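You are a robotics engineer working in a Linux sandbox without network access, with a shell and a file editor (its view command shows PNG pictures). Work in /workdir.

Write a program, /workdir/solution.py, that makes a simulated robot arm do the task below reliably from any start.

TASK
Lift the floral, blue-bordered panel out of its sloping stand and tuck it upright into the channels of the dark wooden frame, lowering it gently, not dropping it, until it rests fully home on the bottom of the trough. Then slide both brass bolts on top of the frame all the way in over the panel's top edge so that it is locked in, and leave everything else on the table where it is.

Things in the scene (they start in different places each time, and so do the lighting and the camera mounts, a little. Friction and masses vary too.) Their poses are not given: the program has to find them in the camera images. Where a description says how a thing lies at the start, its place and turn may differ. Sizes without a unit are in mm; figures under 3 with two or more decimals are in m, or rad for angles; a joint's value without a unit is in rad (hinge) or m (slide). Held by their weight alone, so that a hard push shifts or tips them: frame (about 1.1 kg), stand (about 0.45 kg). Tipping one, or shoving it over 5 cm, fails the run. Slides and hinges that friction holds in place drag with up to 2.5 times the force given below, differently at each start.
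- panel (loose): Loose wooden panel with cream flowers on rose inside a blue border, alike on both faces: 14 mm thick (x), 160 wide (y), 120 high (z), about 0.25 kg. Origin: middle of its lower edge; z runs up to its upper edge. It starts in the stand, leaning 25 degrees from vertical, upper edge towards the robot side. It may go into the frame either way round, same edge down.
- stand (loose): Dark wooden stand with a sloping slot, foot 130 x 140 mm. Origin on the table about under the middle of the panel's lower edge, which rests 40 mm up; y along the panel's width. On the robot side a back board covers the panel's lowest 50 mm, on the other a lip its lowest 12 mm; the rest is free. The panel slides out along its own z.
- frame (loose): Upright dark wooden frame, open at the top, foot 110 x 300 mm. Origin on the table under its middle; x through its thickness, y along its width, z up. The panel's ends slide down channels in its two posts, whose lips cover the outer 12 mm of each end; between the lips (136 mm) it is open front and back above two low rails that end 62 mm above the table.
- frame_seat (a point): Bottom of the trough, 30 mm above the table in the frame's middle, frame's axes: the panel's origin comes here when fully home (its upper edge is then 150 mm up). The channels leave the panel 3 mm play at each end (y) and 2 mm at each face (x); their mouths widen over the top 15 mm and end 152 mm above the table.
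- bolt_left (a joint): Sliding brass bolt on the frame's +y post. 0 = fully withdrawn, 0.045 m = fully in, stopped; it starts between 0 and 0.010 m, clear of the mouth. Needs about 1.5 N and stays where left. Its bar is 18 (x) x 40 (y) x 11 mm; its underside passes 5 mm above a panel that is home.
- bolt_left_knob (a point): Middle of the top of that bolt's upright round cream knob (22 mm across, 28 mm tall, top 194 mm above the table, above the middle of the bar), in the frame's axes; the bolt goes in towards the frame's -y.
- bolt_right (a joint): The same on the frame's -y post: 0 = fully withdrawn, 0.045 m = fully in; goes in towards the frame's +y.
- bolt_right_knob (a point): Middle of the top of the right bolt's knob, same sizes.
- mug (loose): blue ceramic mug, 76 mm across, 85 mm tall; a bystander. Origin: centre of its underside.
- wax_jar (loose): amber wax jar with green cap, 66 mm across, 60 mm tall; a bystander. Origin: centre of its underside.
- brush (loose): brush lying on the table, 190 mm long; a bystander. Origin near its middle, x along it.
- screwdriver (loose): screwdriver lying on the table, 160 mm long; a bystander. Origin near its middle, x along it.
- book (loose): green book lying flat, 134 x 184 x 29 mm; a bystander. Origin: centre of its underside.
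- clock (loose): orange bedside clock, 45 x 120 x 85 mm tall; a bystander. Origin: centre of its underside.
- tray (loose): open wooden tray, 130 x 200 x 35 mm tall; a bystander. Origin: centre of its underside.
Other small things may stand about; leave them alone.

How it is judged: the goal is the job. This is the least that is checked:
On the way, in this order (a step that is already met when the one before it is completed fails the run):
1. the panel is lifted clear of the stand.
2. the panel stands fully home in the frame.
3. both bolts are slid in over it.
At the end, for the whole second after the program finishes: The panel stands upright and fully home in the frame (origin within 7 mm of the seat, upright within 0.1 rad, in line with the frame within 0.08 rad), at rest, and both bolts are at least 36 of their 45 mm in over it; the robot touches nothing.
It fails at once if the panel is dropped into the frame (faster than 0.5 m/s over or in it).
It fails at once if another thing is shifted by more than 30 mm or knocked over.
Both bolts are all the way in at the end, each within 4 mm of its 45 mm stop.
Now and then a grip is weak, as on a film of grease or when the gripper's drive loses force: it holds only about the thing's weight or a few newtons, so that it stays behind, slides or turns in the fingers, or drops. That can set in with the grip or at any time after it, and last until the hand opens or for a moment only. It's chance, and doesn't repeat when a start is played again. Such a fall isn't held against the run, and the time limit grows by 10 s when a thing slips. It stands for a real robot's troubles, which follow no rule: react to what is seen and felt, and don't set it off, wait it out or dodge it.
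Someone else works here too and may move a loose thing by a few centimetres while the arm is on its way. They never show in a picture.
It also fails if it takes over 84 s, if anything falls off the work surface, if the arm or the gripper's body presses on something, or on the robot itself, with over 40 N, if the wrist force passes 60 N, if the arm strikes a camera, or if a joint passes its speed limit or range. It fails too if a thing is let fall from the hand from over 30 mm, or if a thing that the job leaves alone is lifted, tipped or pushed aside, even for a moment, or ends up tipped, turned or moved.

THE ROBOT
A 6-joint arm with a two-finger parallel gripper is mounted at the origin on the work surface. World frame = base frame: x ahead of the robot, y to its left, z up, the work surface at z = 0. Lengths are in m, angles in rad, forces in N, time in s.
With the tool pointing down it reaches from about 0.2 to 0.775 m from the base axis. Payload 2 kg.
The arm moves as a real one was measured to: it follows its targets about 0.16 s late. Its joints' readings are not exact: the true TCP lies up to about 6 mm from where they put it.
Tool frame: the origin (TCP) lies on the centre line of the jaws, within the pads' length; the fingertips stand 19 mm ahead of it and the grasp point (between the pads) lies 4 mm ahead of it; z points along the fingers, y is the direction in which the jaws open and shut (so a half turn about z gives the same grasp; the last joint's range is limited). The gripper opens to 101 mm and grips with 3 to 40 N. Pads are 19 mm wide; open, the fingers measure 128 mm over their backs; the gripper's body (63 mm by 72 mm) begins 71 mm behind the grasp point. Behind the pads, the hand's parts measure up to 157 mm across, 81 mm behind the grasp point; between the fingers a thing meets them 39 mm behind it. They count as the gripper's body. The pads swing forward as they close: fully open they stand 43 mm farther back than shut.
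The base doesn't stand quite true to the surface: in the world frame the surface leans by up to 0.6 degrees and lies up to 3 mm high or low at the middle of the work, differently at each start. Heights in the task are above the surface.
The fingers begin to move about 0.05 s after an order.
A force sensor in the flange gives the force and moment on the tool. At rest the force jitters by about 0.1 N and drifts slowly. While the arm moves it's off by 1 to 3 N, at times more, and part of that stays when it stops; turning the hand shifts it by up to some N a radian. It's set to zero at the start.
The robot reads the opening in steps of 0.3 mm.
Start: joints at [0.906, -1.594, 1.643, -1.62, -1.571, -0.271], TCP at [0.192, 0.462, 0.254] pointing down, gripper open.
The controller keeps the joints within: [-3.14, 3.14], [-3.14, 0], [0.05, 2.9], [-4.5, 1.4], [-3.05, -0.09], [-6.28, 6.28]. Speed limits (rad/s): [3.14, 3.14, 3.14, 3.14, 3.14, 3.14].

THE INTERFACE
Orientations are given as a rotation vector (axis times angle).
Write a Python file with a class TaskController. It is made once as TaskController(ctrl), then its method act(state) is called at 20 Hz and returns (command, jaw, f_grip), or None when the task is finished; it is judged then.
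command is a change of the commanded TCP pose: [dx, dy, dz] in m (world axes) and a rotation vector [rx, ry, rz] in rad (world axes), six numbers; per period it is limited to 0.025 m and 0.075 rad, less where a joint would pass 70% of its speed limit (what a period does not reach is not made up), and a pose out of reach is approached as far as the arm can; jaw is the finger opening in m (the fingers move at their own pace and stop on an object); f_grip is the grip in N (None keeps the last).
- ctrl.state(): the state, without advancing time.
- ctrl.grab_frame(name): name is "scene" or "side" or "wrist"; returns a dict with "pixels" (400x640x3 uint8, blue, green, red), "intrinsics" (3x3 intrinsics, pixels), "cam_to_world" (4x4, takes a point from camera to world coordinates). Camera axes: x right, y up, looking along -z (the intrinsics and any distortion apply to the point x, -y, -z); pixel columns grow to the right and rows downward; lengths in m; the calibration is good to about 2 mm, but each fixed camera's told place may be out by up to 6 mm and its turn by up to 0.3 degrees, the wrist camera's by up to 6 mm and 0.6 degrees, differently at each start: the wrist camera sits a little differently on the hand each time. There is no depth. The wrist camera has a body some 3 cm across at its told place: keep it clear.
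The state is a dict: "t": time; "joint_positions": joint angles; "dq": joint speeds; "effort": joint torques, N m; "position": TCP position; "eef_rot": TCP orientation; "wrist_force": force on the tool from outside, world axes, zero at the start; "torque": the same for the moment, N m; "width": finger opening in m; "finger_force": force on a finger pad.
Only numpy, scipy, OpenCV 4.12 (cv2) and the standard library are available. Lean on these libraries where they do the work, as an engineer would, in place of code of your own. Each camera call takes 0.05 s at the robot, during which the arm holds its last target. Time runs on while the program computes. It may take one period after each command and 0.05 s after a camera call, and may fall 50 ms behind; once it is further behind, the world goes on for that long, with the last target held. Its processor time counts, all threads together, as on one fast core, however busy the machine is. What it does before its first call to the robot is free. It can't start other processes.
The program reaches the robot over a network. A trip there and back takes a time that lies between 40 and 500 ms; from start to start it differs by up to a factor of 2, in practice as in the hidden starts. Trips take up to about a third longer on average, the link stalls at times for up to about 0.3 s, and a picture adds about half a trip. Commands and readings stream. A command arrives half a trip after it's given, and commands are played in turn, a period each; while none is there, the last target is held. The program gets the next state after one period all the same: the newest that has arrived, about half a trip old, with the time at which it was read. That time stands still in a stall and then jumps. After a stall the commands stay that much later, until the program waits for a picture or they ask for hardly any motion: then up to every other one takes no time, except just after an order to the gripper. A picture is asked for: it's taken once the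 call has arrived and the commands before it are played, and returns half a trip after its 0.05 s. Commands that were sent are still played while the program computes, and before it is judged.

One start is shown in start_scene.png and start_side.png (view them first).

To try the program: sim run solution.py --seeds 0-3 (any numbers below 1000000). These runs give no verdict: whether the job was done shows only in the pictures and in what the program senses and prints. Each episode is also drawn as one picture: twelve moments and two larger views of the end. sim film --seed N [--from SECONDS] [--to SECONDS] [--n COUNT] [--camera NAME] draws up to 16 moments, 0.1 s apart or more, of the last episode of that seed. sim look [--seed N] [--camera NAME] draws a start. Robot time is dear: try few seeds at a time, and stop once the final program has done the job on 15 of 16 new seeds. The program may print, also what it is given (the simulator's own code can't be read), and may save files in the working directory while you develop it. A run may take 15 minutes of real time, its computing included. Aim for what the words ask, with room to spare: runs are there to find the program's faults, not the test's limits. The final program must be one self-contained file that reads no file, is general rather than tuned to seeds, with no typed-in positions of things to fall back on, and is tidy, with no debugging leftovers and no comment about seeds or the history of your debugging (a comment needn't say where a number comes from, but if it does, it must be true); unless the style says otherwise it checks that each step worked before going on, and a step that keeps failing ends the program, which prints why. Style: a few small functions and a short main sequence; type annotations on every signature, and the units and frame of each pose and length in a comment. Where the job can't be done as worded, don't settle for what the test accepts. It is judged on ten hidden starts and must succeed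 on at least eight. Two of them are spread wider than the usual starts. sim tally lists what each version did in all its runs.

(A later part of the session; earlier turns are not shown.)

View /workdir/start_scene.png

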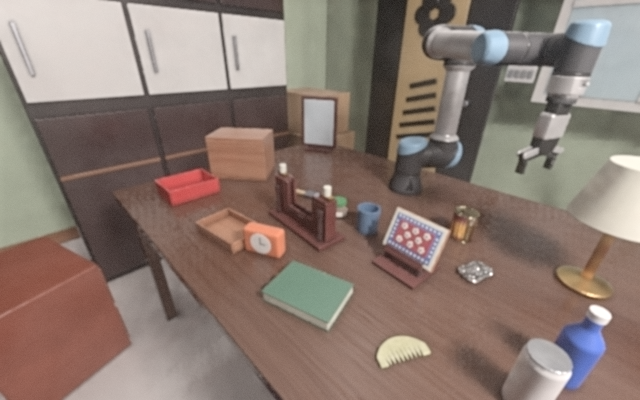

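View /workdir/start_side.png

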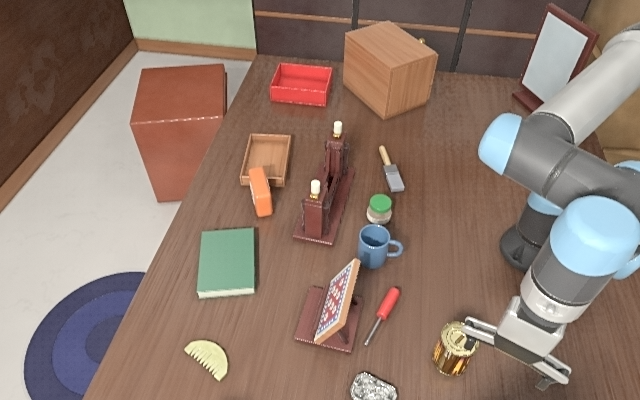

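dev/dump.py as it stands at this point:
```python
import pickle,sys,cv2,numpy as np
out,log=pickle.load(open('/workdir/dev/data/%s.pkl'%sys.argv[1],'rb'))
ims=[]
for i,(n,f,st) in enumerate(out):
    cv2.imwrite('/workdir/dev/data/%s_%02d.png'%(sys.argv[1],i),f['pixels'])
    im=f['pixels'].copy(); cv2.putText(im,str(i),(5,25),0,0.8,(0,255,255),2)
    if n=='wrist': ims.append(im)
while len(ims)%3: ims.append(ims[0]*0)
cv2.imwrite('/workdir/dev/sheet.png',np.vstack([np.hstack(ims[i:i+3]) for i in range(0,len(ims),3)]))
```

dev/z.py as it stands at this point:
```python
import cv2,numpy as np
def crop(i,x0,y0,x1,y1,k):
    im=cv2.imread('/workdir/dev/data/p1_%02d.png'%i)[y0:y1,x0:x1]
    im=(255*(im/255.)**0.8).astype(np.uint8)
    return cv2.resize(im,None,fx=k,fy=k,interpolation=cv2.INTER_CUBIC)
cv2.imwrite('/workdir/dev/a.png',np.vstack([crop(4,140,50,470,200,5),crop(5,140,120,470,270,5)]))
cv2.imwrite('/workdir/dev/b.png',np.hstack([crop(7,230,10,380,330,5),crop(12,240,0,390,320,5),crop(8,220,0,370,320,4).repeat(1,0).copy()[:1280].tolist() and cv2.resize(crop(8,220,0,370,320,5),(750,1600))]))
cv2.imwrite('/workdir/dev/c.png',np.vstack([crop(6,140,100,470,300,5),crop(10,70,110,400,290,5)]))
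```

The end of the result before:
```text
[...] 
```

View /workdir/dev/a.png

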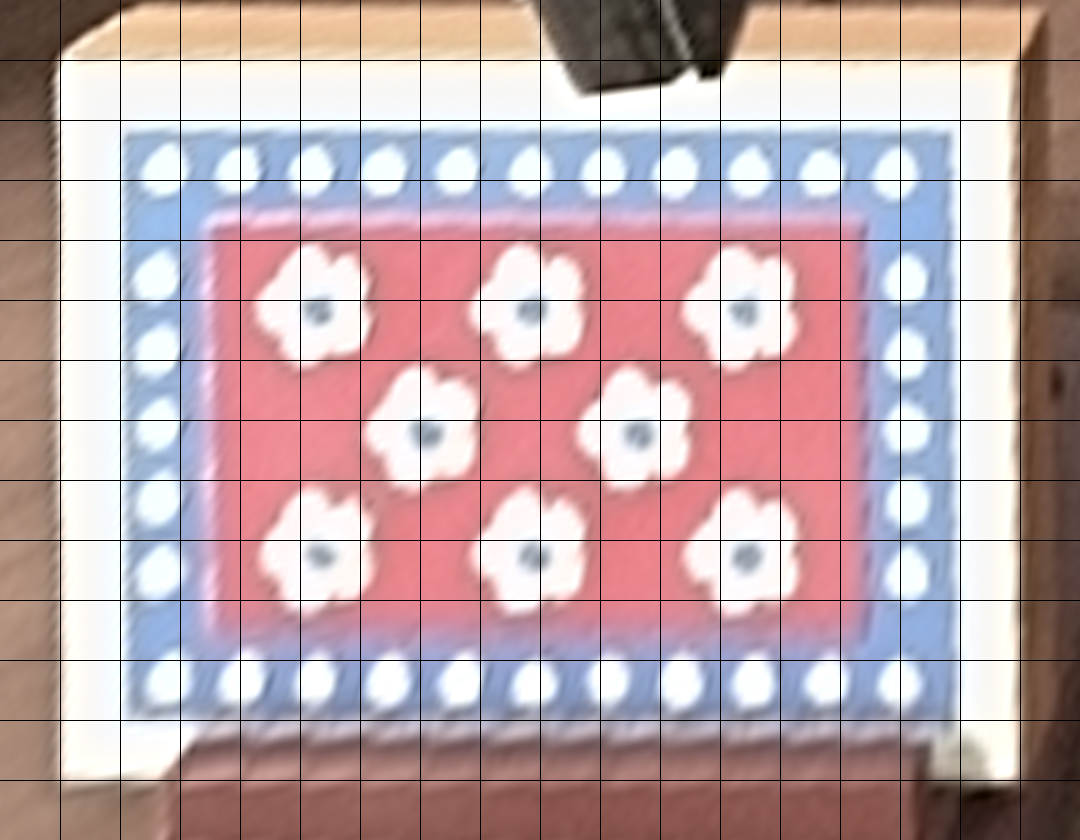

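```bash
cd /workdir; for s in 1 2 3 4 5 6; do sim look --seed $s --camera wrist; done | awk '{print $2}' > dev/l.txt; python3 -c "
import cv2,numpy as np
ims=[cv2.imread(l.strip()) for l in open('dev/l.txt')]
cv2.imwrite('dev/sheet.png',np.vstack([np.hstack(ims[i:i+3]) for i in range(0,6,3)]))
def crop(i,x0,y0,x1,y1,k):
    im=cv2.imread('/workdir/dev/data/p1_%02d.png'%i)[y0:y1,x0:x1]
    im=(255*(im/255.)**0.6).astype(np.uint8)
    return cv2.resize(im,None,fx=k,fy=k,interpolation=cv2.INTER_CUBIC)
cv2.imwrite('dev/a.png',np.vstack([crop(5,50,240,500,400,4),crop(14,50,210,500,400,4),crop(16,50,210,500,400,4)]))
"
```

View /workdir/dev/sheet.png

View /workdir/dev/a.png

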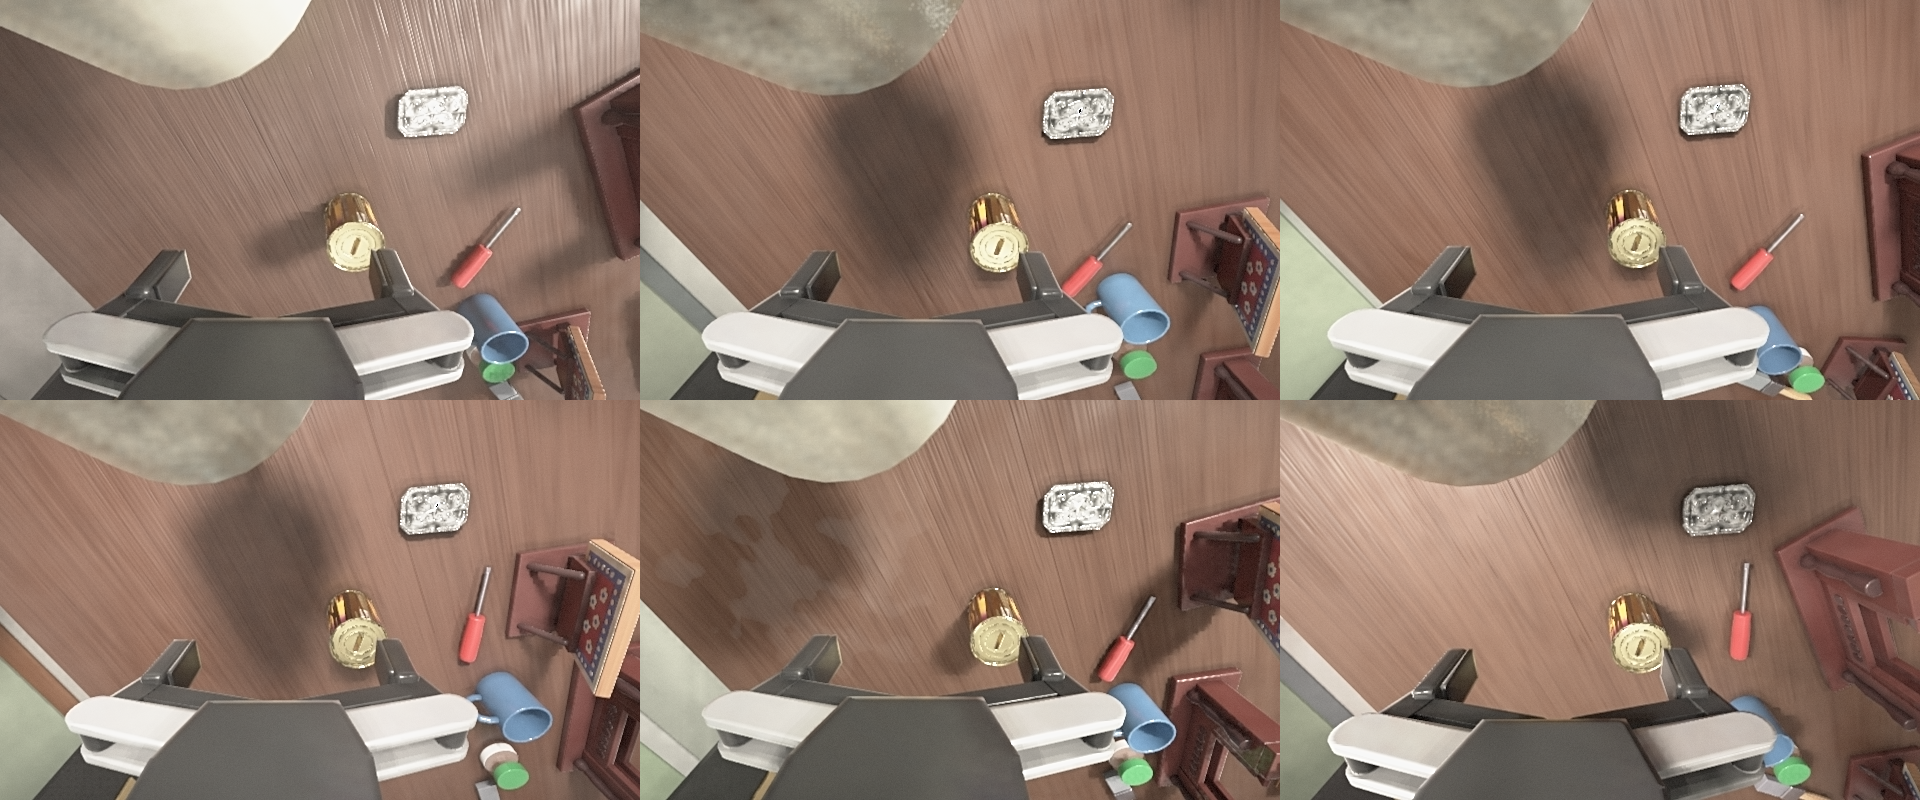

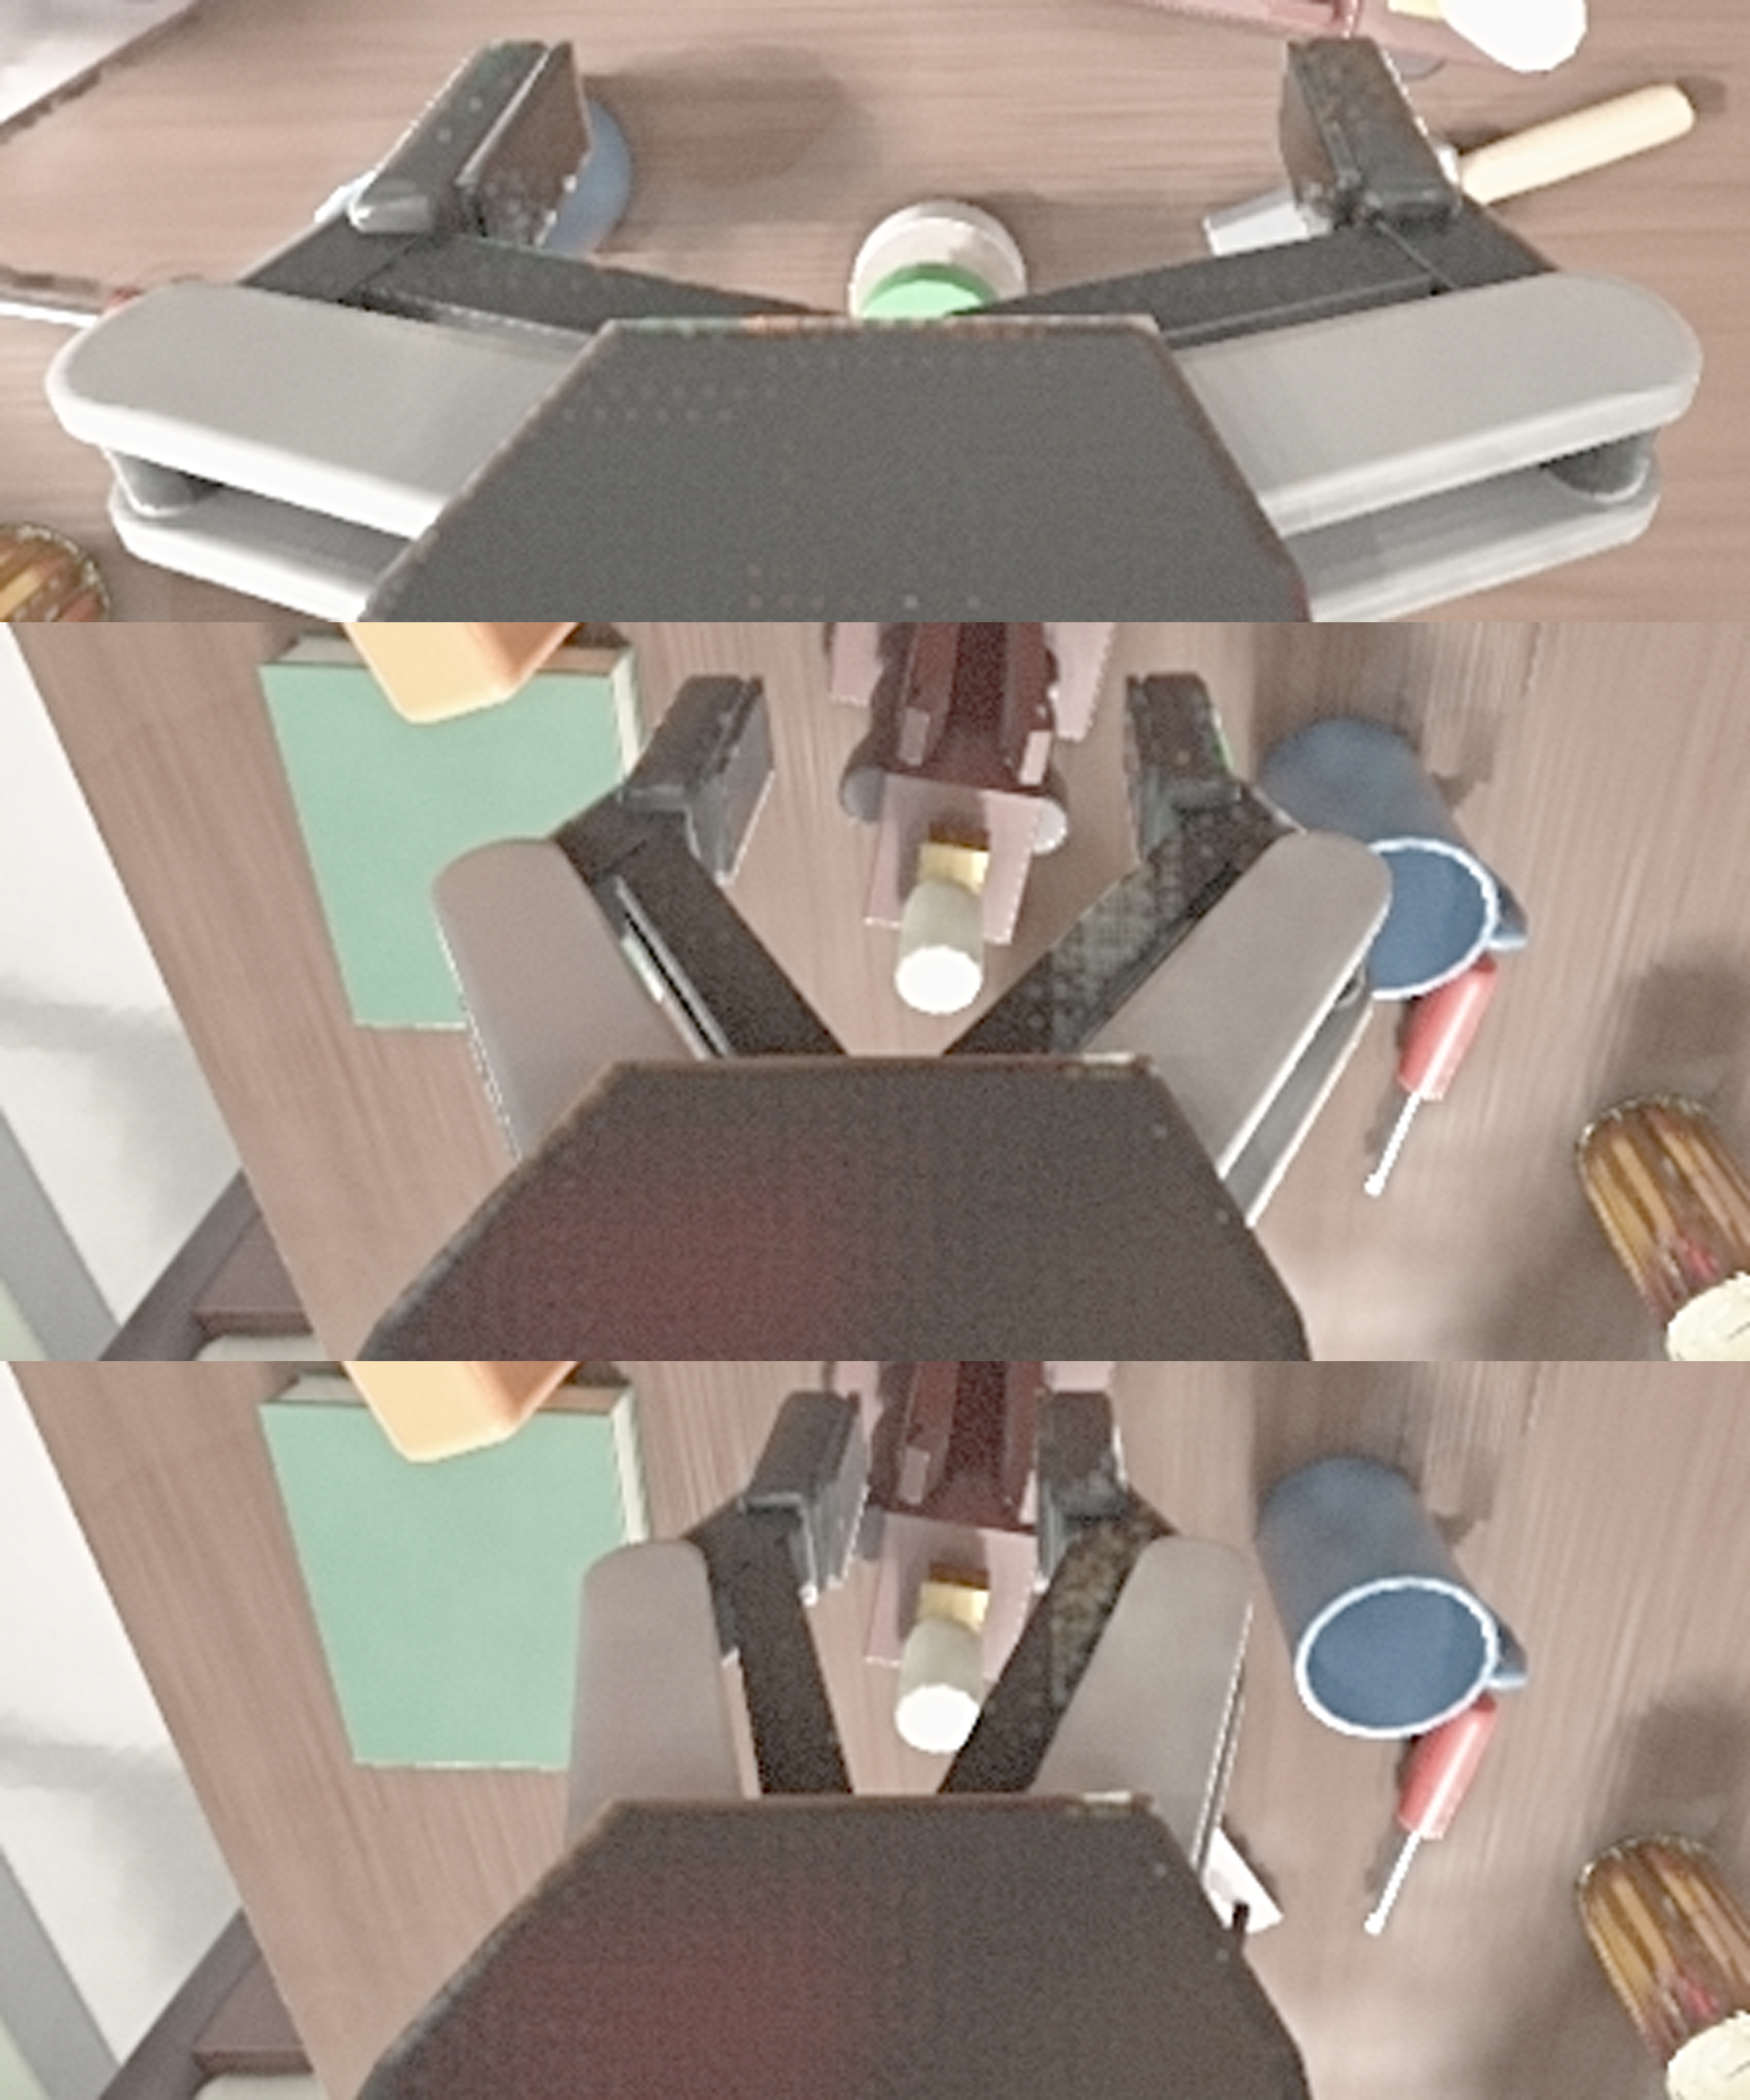

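```bash
cd /workdir; cat > dev/vision.py <<'E'
from __future__ import annotations

from collections.abc import Generator, Iterable, Sequence
from dataclasses import dataclass, field, replace
from itertools import combinations, product
from typing import Any

import cv2
import numpy as np
from scipy.optimize import least_squares
from scipy.spatial.transform import Rotation

cv2.setNumThreads(1)

Array = np.ndarray
Pose = np.ndarray  # 4x4 rigid transform, translation in m
MM = 1e-3

# Lengths in m, in the axes of the thing they belong to.
PANEL_HEIGHT = 0.120
PANEL_THICKNESS = 0.014
SEAT_HEIGHT = 0.030
MOUTH_HEIGHT = 0.152
KNOB_TOP = 0.194
KNOB_RADIUS = 0.011
KNOB_OUT = 0.120  # from the frame's middle to the knob of a fully withdrawn bolt
BOLT_TRAVEL = 0.045
BOLT_SIDES = (1, -1)  # sign of the frame's y on the left and the right post


# ---------------------------------------------------------------- geometry

def pose_of(position: Sequence[float] = (0, 0, 0), rotvec: Sequence[float] = (0, 0, 0)) -> Pose:
    """Pose from a position (m) and a rotation vector (rad)."""
    pose = np.eye(4)
    pose[:3, :3] = cv2.Rodrigues(np.array(rotvec, float))[0]
    pose[:3, 3] = position
    return pose


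def rotvec_of(pose: Pose) -> Array:
    """Rotation vector (rad) of a pose."""
    return Rotation.from_matrix(pose[:3, :3]).as_rotvec()


def apply(pose: Pose, points: Array) -> Array:
    """Points (m) taken from a pose's own frame to its parent frame."""
    return points @ pose[:3, :3].T + pose[:3, 3]


def gap(a: Pose, b: Pose) -> tuple[float, float]:
    """Distance (m) and angle (rad) between two poses in the same frame."""
    between = np.linalg.inv(a) @ b
    return float(np.linalg.norm(between[:3, 3])), float(np.linalg.norm(rotvec_of(between)))


# ---------------------------------------------------------------- edge models

@dataclass(frozen=True)
class Model:
    """Edge samples and solid boxes of a thing, in m in its own frame."""
    points: Array    # (n, 3)
    tangents: Array  # (n, 3), unit
    boxes: Array     # (m, 2, 3), low and high corners; they hide what lies behind them
    slides: Array    # (n, 2), how far a point goes along y per unit travel of each bolt


def outline(corners: Sequence[Sequence[float]], step: float, closed: bool = True) -> Array:
    """Rows of point (m) and tangent, about every `step` mm along a polygon given in mm."""
    starts = np.array(corners, float)
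    rows = []
    for start, end in list(zip(starts, np.roll(starts, -1, axis=0)))[:None if closed else -1]:
        length = np.linalg.norm(end - start)
        count = max(1, round(length / step))
        rows += [[*(start + (end - start) * (i + 0.5) / count) * MM, *(end - start) / length]
                 for i in range(count)]
    return np.array(rows)


def level_rectangle(x: Sequence[float], y: Sequence[float], z: float, step: float) -> Array:
    """Outline of a rectangle spanning x and y at height z, all in mm."""
    return outline([(x[0], y[0], z), (x[1], y[0], z), (x[1], y[1], z), (x[0], y[1], z)], step)


def face_rectangle(x: float, half_width: float, half_height: float) -> Array:
    """Outline of a rectangle centred on the panel's face at x, all in mm."""
    return outline([(x, y * half_width, 60 + z * half_height)
                    for y, z in ((-1, -1), (1, -1), (1, 1), (-1, 1))], 5)


def solid(*spans: Sequence[float]) -> Array:
    """Box (m) from its x, y and z spans in mm."""
    return np.sort(np.array(spans, float).T, axis=0) * MM


def frame_model(bolts: Array) -> Model:
    """The frame with its bolts at the given travel (m)."""
    parts = [(level_rectangle((-55, 55), (-150, 150), 12, 7), (0, 0))]
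    boxes = [solid((-55, 55), (-150, 150), (0, 12))]
    for x in (1, -1):
        parts += [(outline([(x * 9, -68, 62), (x * 9, 68, 62)], 8, closed=False), (0, 0))]
        boxes += [solid((x * 9, x * 20), (-83, 83), (12, 62))]
        boxes += [solid((x * 9, x * 20), (y * 68, y * 83), (12, 148)) for y in (1, -1)]
        boxes += [solid((x * 22, x * 38), (y * 103, y * 121), (12, 122)) for y in (1, -1)]
    for side, travel, slide in zip(BOLT_SIDES, bolts, ((-1, 0), (0, 1))):
        y = side * (KNOB_OUT - travel) / MM
        rim = [(11.1 * np.cos(a), y + 11.1 * np.sin(a), 194) for a in np.arange(24) * np.pi / 12]
        parts += [(level_rectangle((-22, 22), (side * 88, side * 140), 152, 4), (0, 0)),
                  (level_rectangle((-9, 9), (y - 20, y + 20), 166, 3), slide),
                  (outline(rim, 3), slide)]
        boxes += [solid((-22, 22), (side * 88, side * 140), (12, 152)),
                  solid((-9, 9), (y - 20, y + 20), (155, 166)),
                  solid((-10, 10), (y - 10, y + 10), (166, 193))]
    rows = np.vstack([rows for rows, _ in parts])
    slides = np.vstack([np.tile(slide, (len(rows), 1)) for rows, slide in parts])
    return Model(rows[:, :3], rows[:, 3:], np.array(boxes), slides)


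def panel_model() -> Model:
    """The panel: its outline and, on both faces, the rims of the blue border."""
    parts = [face_rectangle(x, *size) for x in (7, -7) for size in ((80, 60), (69, 49), (55, 35))]
    parts += [outline([(-7, y, z), (7, y, z)], 2, closed=False) for y in (80, -80) for z in (0, 120)]
    rows = np.vstack(parts)
    return Model(rows[:, :3], rows[:, 3:], solid((-7, 7), (-80, 80), (0, 120))[None],
                 np.zeros((len(rows), 2)))


def hand_boxes(width: float) -> Array:
    """Boxes (m, tool frame) around the gripper at an opening (m)."""
    half, tip = width / MM / 2, 21 - 43 * (width / 0.101) ** 3
    boxes = [solid((-24, 24), (-42, 42), (-220, -62))]
    for side in (1, -1):
        boxes += [solid((-12, 12), (side * (half - 1), side * (half + 17)), (tip - 40, tip)),
                  solid((-18, 18), (side * half / 2, side * (half + 32)), (-110, tip - 36))]
    return np.array(boxes)


PANEL = panel_model()


# ---------------------------------------------------------------- fitting models to pictures

@dataclass(frozen=True)
class View:
    """A wrist picture; poses in the world frame."""
    pixels: Array      # blue, green, red
    lab: Array         # the same in CIE Lab, float
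    intrinsics: Array
    tool: Pose
    mount: Pose        # camera in the tool frame
    screens: tuple[tuple[Pose, Array], ...]  # pose and boxes of whatever blocks the sight

    @property
    def camera(self) -> Pose:
        return self.tool @ self.mount

    def project(self, points: Array) -> Array:
        """Pixels of world points (m)."""
        camera = self.camera
        image = ((points - camera[:3, 3]) @ camera[:3, :3] * (1, -1, -1)) @ self.intrinsics.T
        return image[..., :2] / np.maximum(image[..., 2:], MM)

    def on_level(self, pixel: Array, height: float) -> Array:
        """World point (m) at a height (m) that a pixel looks at."""
        camera = self.camera
        ray = camera[:3, :3] @ (np.linalg.solve(self.intrinsics, [*pixel, 1]) * (1, -1, -1))
        return camera[:3, 3] + ray * (height - camera[2, 3]) / ray[2]


@dataclass(frozen=True)
class Fit:
    """Where a thing is, and how well the pictures bear that out."""
    pose: Pose                  # world frame
    bolts: Array | None = None  # the frame's bolts' travel in m; None for the panel
    support: float = 0.0        # share of the visible edge samples that lie on a picture edge
    remount: Pose = field(default_factory=pose_of)  # correction to the camera, in its own frame

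    @property
    def model(self) -> Model:
        return PANEL if self.bolts is None else frame_model(self.bolts)


def hidden(eye: Array, points: Array, boxes: Array) -> Array:
    """Which points lie in or behind a box as seen from the eye; all in m in one frame."""
    shrunk = boxes + np.array([[0.3 * MM], [-0.3 * MM]])
    crossings = (shrunk[None] - eye) / (points - eye + 1e-12)[:, None, None]
    enter, leave = crossings.min(axis=2).max(axis=2), crossings.max(axis=2).min(axis=2)
    return ((enter < leave) & (enter < 1) & (leave > 0)).any(axis=1)


def visible(view: View, model: Model, pose: Pose) -> Array:
    """Indices of the samples in sight of a model at a world pose."""
    points = apply(pose, model.points)
    pixels = view.project(points)
    seen = ((pixels > 4) & (pixels < np.array(view.lab.shape[1::-1]) - 5)).all(axis=1)
    for screen, boxes in ((pose, model.boxes), *view.screens):
        to_screen = np.linalg.inv(screen)
        seen &= ~hidden(apply(to_screen, view.camera[:3, 3]), apply(to_screen, points), boxes)
    return np.flatnonzero(seen)


def match_edges(view: View, model: Model, pose: Pose, reach: float) -> tuple[Array, ...]:
    """Search `reach` pixels across each visible sample for a picture edge.

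    Returns the samples' indices, their unit normals in the picture, the pixels found, the
    signed distances to them (pixels) and weights from 0 (no edge) to 1 (a clear one).
    """
    index = visible(view, model, pose)
    if not len(index):
        return index, np.empty((0, 2)), np.empty((0, 2)), np.empty(0), np.empty(0)
    pixels = view.project(apply(pose, model.points[index]))
    along = view.project(apply(pose, model.points[index] + MM * model.tangents[index])) - pixels
    along /= np.linalg.norm(along, axis=1, keepdims=True) + 1e-9
    normals = along[:, ::-1] * (1, -1)
    steps = np.arange(-reach - 1, reach + 1.1, 0.5)
    rays = pixels[:, None] + steps[:, None] * normals[:, None]
    profile = np.mean([cv2.remap(view.lab, np.float32(rays + shift * along[:, None]), None,
                                 cv2.INTER_LINEAR, borderMode=cv2.BORDER_REPLICATE)
                       for shift in (-1, 0, 1)], axis=0)
    slope = np.linalg.norm(profile[:, 2:] - profile[:, :-2], axis=2)
    before, middle, after = slope[:, :-2], slope[:, 1:-1], slope[:, 2:]
    peaks = np.where((middle >= before) & (middle > after), middle, 0)
    nearness = np.exp(-0.5 * (steps[2:-2] / (0.6 * reach)) ** 2)
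    best = np.arange(len(index)), (np.sqrt(peaks) * nearness).argmax(axis=1)
    bend = np.minimum((before - 2 * middle + after)[best], -1e-6)
    offsets = steps[2:-2][best[1]] + np.clip(0.25 * (before - after)[best] / bend, -0.5, 0.5)
    weights = np.clip((peaks[best] - 2) / 6, 0, 1)
    return index, normals, pixels + offsets[:, None] * normals, offsets, weights


def support(view: View, fit: Fit, tolerance: float = 1.0) -> float:
    """Weighted share of a fit's visible samples within `tolerance` pixels of a picture edge."""
    *_, offsets, weights = match_edges(view, fit.model, fit.pose, tolerance + 1.5)
    return float(weights[np.abs(offsets) < tolerance].sum() / max(len(offsets), 60))


def remounted(view: View, correction: Pose) -> View:
    """The view with its camera moved by a correction given in the camera's frame."""
    return replace(view, mount=view.mount @ correction)


def refine_once(views: Sequence[View], guess: Fit, spread: Array, start: Array, reach: float) -> Array:
    """One round of matching and robust least squares; the unknowns are in units of `spread`."""
    current = shifted(guess, start * spread)
    model = current.model
    matches = [match_edges(remounted(view, current.remount), model, current.pose, reach) for view in views]
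    free = spread > 0

    def residuals(unknowns: Array) -> Array:
        change = np.zeros(len(spread))
        change[free] = unknowns * spread[free]
        fit = shifted(guess, change)
        points = model.points + np.outer(model.slides @ (change - start * spread)[6:8], (0, 1, 0))
        errors = [weights * ((remounted(view, fit.remount).project(apply(fit.pose, points[index]))
                              - found) * normals).sum(axis=1)
                  for view, (index, normals, found, _, weights) in zip(views, matches)]
        return np.concatenate([*errors, unknowns])

    result = start.copy()
    result[free] = least_squares(residuals, start[free], loss="cauchy", f_scale=reach / 3,
                                 max_nfev=6, ftol=1e-3).x
    return result


def shifted(fit: Fit, change: Array) -> Fit:
    """A fit changed by (m, rad): 6 for its pose in its own axes, 2 for bolts, 6 for the camera."""
    return Fit(fit.pose @ pose_of(change[:3], change[3:6]),
               None if fit.bolts is None else fit.bolts + change[6:8],
               remount=pose_of(change[8:11], change[11:14]))


def refine(views: Sequence[View], guess: Fit, spread: Sequence[float],
           reaches: Sequence[float] = (6, 4, 3, 2, 2)) -> Fit:
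    """Fit a model to pictures. `spread` is how far off the guess may be, laid out as in `shifted`."""
    spreads = np.pad(np.array(spread, float), (0, 14 - len(spread)))
    unknowns = np.zeros(14)
    for reach in reaches:
        unknowns = refine_once(views, guess, spreads, unknowns, reach)
    fit = shifted(guess, unknowns * spreads)
    return replace(fit, support=min(support(remounted(view, fit.remount), fit) for view in views))


def best_fit(view: View, guesses: Iterable[Fit], spread: Sequence[float], keep: int = 3) -> Fit:
    """Refine the most promising guesses and return the best; its support is 0 if there are none."""
    ranked = sorted(guesses, key=lambda guess: -support(view, guess, 2.5))[:keep]
    return max((refine([view], guess, spread) for guess in ranked),
               key=lambda fit: fit.support, default=Fit(pose_of()))


# ---------------------------------------------------------------- finding the frame and the panel

FRAME_SPREAD = (0.01, 0.01, 0.006, 0.01, 0.01, 0.05, 0.006, 0.006)
MOUNT_SPREAD = (0.004,) * 3 + (0.008,) * 3
PANEL_SPREAD = (0.01,) * 3 + (0.1,) * 3


def frame_guesses(view: View) -> list[Fit]:
    """Frames that pairs of bright knob-sized spots could belong to."""
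    radius = view.intrinsics[0, 0] * KNOB_RADIUS / (view.camera[2, 3] - KNOB_TOP)
    light = view.lab[..., 0]
    spots = cv2.GaussianBlur(light, None, 0.6 * radius) - cv2.GaussianBlur(light, None, 1.6 * radius)
    rows, columns = np.nonzero((spots == cv2.dilate(spots, np.ones((15, 15)))) & (light > 70))
    brightest = np.argsort(-spots[rows, columns])[:14]
    knobs = [view.on_level((columns[i], rows[i]), KNOB_TOP - 0.005) for i in brightest]
    guesses = []
    for right, left in combinations(sorted(knobs, key=lambda knob: knob[1]), 2):
        travel = KNOB_OUT - np.linalg.norm(left - right) / 2
        if -0.008 < travel < BOLT_TRAVEL + 0.008:
            yaw = np.arctan2(right[0] - left[0], left[1] - right[1])
            pose = pose_of((left + right) / 2 * (1, 1, 0), (0, 0, yaw))
            guesses.append(Fit(pose, np.full(2, np.clip(travel, 0, BOLT_TRAVEL))))
    return guesses


def rose_fields(view: View) -> list[Array]:
    """Convex outlines (pixels) of the places where rose meets blue, the longest seam first."""
    _, red, yellow = cv2.split(view.lab)
    near = np.ones((5, 5), np.uint8)
    blue = cv2.dilate(np.uint8((yellow < -8) & (red < 14)), near)
    rose = cv2.dilate(np.uint8((red > 20) & (yellow < 0.7 * red)), near)
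    count, labels, stats, _ = cv2.connectedComponentsWithStats(cv2.dilate(blue & rose, near))
    order = 1 + np.argsort(-stats[1:, cv2.CC_STAT_AREA])
    return [cv2.convexHull(cv2.findNonZero(np.uint8(labels == label) & blue & rose))
            for label in order[:3] if stats[label, cv2.CC_STAT_AREA] > 200]


def panel_guesses(view: View) -> list[Fit]:
    """Panels, upper edge up and x towards the camera, whose rose field fits an outline seen."""
    corners = np.array([(7, -57, 23), (7, 57, 23), (7, 57, 97), (7, -57, 97)]) * MM
    guesses = []
    for hull in rose_fields(view):
        if len(hull) < 4:
            continue
        quad = cv2.approxPolyN(hull, 4).reshape(4, 2).astype(float)
        quad = quad[::-1] if cv2.contourArea(np.float32(quad), oriented=True) > 0 else quad
        for turn in range(4):
            _, rotvecs, positions, _ = cv2.solvePnPGeneric(
                corners, np.roll(quad, turn, axis=0), view.intrinsics, None, flags=cv2.SOLVEPNP_IPPE)
            poses = [view.camera @ np.diag([1.0, -1, -1, 1]) @ pose_of(position.ravel(), rotvec.ravel())
                     for rotvec, position in zip(rotvecs, positions)]
            guesses += [Fit(pose) for pose in poses if np.isfinite(pose).all() and pose[2, 2] >= 0]
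    return guesses
E
cat > dev/t.py <<'E'
import sys,pickle,time; sys.path.insert(0,'/workdir/dev')
from vision import *
np.set_printoptions(precision=4,suppress=True,linewidth=170)
def draw(v,fits,k=3):
    im=cv2.resize(v.pixels,None,fx=k,fy=k,interpolation=cv2.INTER_CUBIC)
    for f in fits:
        vv=remounted(v,f.remount)
        idx,n,found,off,w=match_edges(vv,f.model,f.pose,2.5)
        for p,o,ww in zip(vv.project(apply(f.pose,f.model.points[idx])),off,w):
            cv2.circle(im,tuple(np.int32(((p+.5)*k-.5)*16)),24,(0,255,0) if abs(o)<1 and ww>.3 else (255,0,0),-1,cv2.LINE_AA,4)
    return im
def desc(f): return '%s %s %s s=%.2f'%(f.pose[:3,3]*1000,np.degrees(Rotation.from_matrix(f.pose[:3,:3]).as_euler('ZYX')).round(2),None if f.bolts is None else (f.bolts*1000).round(1),f.support)
def load(tag):
    out,log=pickle.load(open('/workdir/dev/data/%s.pkl'%tag,'rb'));V={};M=None
    for i,(n,f,st) in enumerate(out):
        if n!='wrist': continue
        if M is None: M=np.linalg.inv(pose_of(st['position'],st['eef_rot']))@f['cam_to_world']
        T=f['cam_to_world']@np.linalg.inv(M)
        V[i]=View(f['pixels'],cv2.cvtColor(np.float32(f['pixels'])/255,cv2.COLOR_BGR2Lab),f['intrinsics'],T,M,((T,hand_boxes(st['width'])),))
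    return V
if __name__=='__main__':
    V=load('p1');F={}
    for i in (3,4,5,7,10,12,14):
        t=time.time();g=frame_guesses(V[i]);f=best_fit(V[i],g,FRAME_SPREAD);print(i,len(g),desc(f),round(time.time()-t,2));F[i]=f
    Pn={}
    for i in (3,4,9,10,11):
        t=time.time();g=panel_guesses(V[i]);f=best_fit(V[i],g,PANEL_SPREAD);print(i,len(g),desc(f),round(time.time()-t,2));Pn[i]=f
    for S in ((3,7),(4,7),(3,12),(4,12),(7,12),(3,4,5,6,7,8,12)):
        t=time.time();f=refine([V[i] for i in S],F[S[0]],FRAME_SPREAD+MOUNT_SPREAD,(10,8,6,4,3,2,2));X=V[3].mount@f.remount@np.linalg.inv(V[3].mount)
        print(S,desc(f),X[:3,3]*1000,np.degrees(rotvec_of(X)),round(time.time()-t,2))
    cv2.imwrite('/workdir/dev/a.png',np.vstack([draw(V[4],[f],4)[200:800,500:2000],draw(V[7],[f],4)[50:1350,500:2000]]))
    cv2.imwrite('/workdir/dev/b.png',draw(V[10],[Pn[10],F[10]]))
E
OMP_NUM_THREADS=1 python3 dev/t.py
```

View /workdir/dev/a.png

View /workdir/dev/b.png

```text
3 12 [535.0799 -88.5658   5.5763] [-11.43  -0.17   0.59] [0.1 7.9] s=0.84 0.26
4 24 [533.5825 -88.1529   7.3578] [-11.28  -0.06  -0.19] [3.8 5.2] s=0.82 0.36
5 35 [533.3256 -90.8993   6.7272] [-11.32  -0.05   0.28] [1.2 7.8] s=0.86 0.44
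7 35 [536.8951 -93.1868   6.9392] [-11.42  -0.     0.04] [0.3 3.5] s=0.79 0.43
10 35 [539.7005 -82.9276  -4.242 ] [-11.68  -0.77   1.34] [2.8 7.9] s=0.51 0.41
12 26 [537.0982 -84.5163   3.4333] [-11.34  -0.79  -0.03] [1.5 3.2] s=0.78 0.36
14 17 [537.2848 -84.2394   3.3096] [-11.33  -0.85   0.1 ] [1.6 3.2] s=0.80 0.28
3 0 [0. 0. 0.] [0. 0. 0.] None s=0.00 0.01
4 0 [0. 0. 0.] [0. 0. 0.] None s=0.00 0.0
9 4 [505.7446 319.6657  52.0745] [ 30.06 -25.32   0.74] None s=0.89 0.09
10 4 [500.2053 318.8141  48.1316] [ 30.36 -25.01   0.69] None s=0.90 0.09
11 0 [0. 0. 0.] [0. 0. 0.] None s=0.00 0.0
(3, 7) [538.0126 -90.4875   6.1149] [-11.38  -0.3    0.23] [0.2 8. ] s=0.80 [ 2.287  -0.2791  0.9022] [-0.3389  0.0738 -0.0722] 0.14
(4, 7) [536.825  -89.6869   6.9845] [-11.38  -0.26   0.19] [0.6 8.1] s=0.78 [ 2.8388 -1.5126  0.514 ] [-0.3901  0.1371 -0.0388] 0.14
(3, 12) [537.6666 -87.6751   6.6901] [-11.5   -0.67   0.66] [-0.1  8.8] s=0.83 [-0.6624 -1.5066  1.0427] [-0.1158  0.5181  0.0923] 0.13
(4, 12) [535.8276 -89.9428   7.8619] [-11.38  -0.28   0.29] [1.2 8.7] s=0.83 [ 1.3961 -1.1014  0.7051] [-0.3619  0.2133 -0.0613] 0.13
(7, 12) [536.4293 -90.4794   7.5754] [-11.42  -0.28   0.25] [ 0.6 -1.3] s=0.76 [ 1.8435 -1.9466  0.8357] [-0.4241  0.1966 -0.0654] 0.13
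(3, 4, 5, 6, 7, 8, 12) [536.4822 -89.7432   6.8791] [-12.25  -0.32   0.21] [0.7 7.6] s=0.77 [ 2.416  -1.934   0.3321] [-0.4864  0.198   0.8118] 0.34
```

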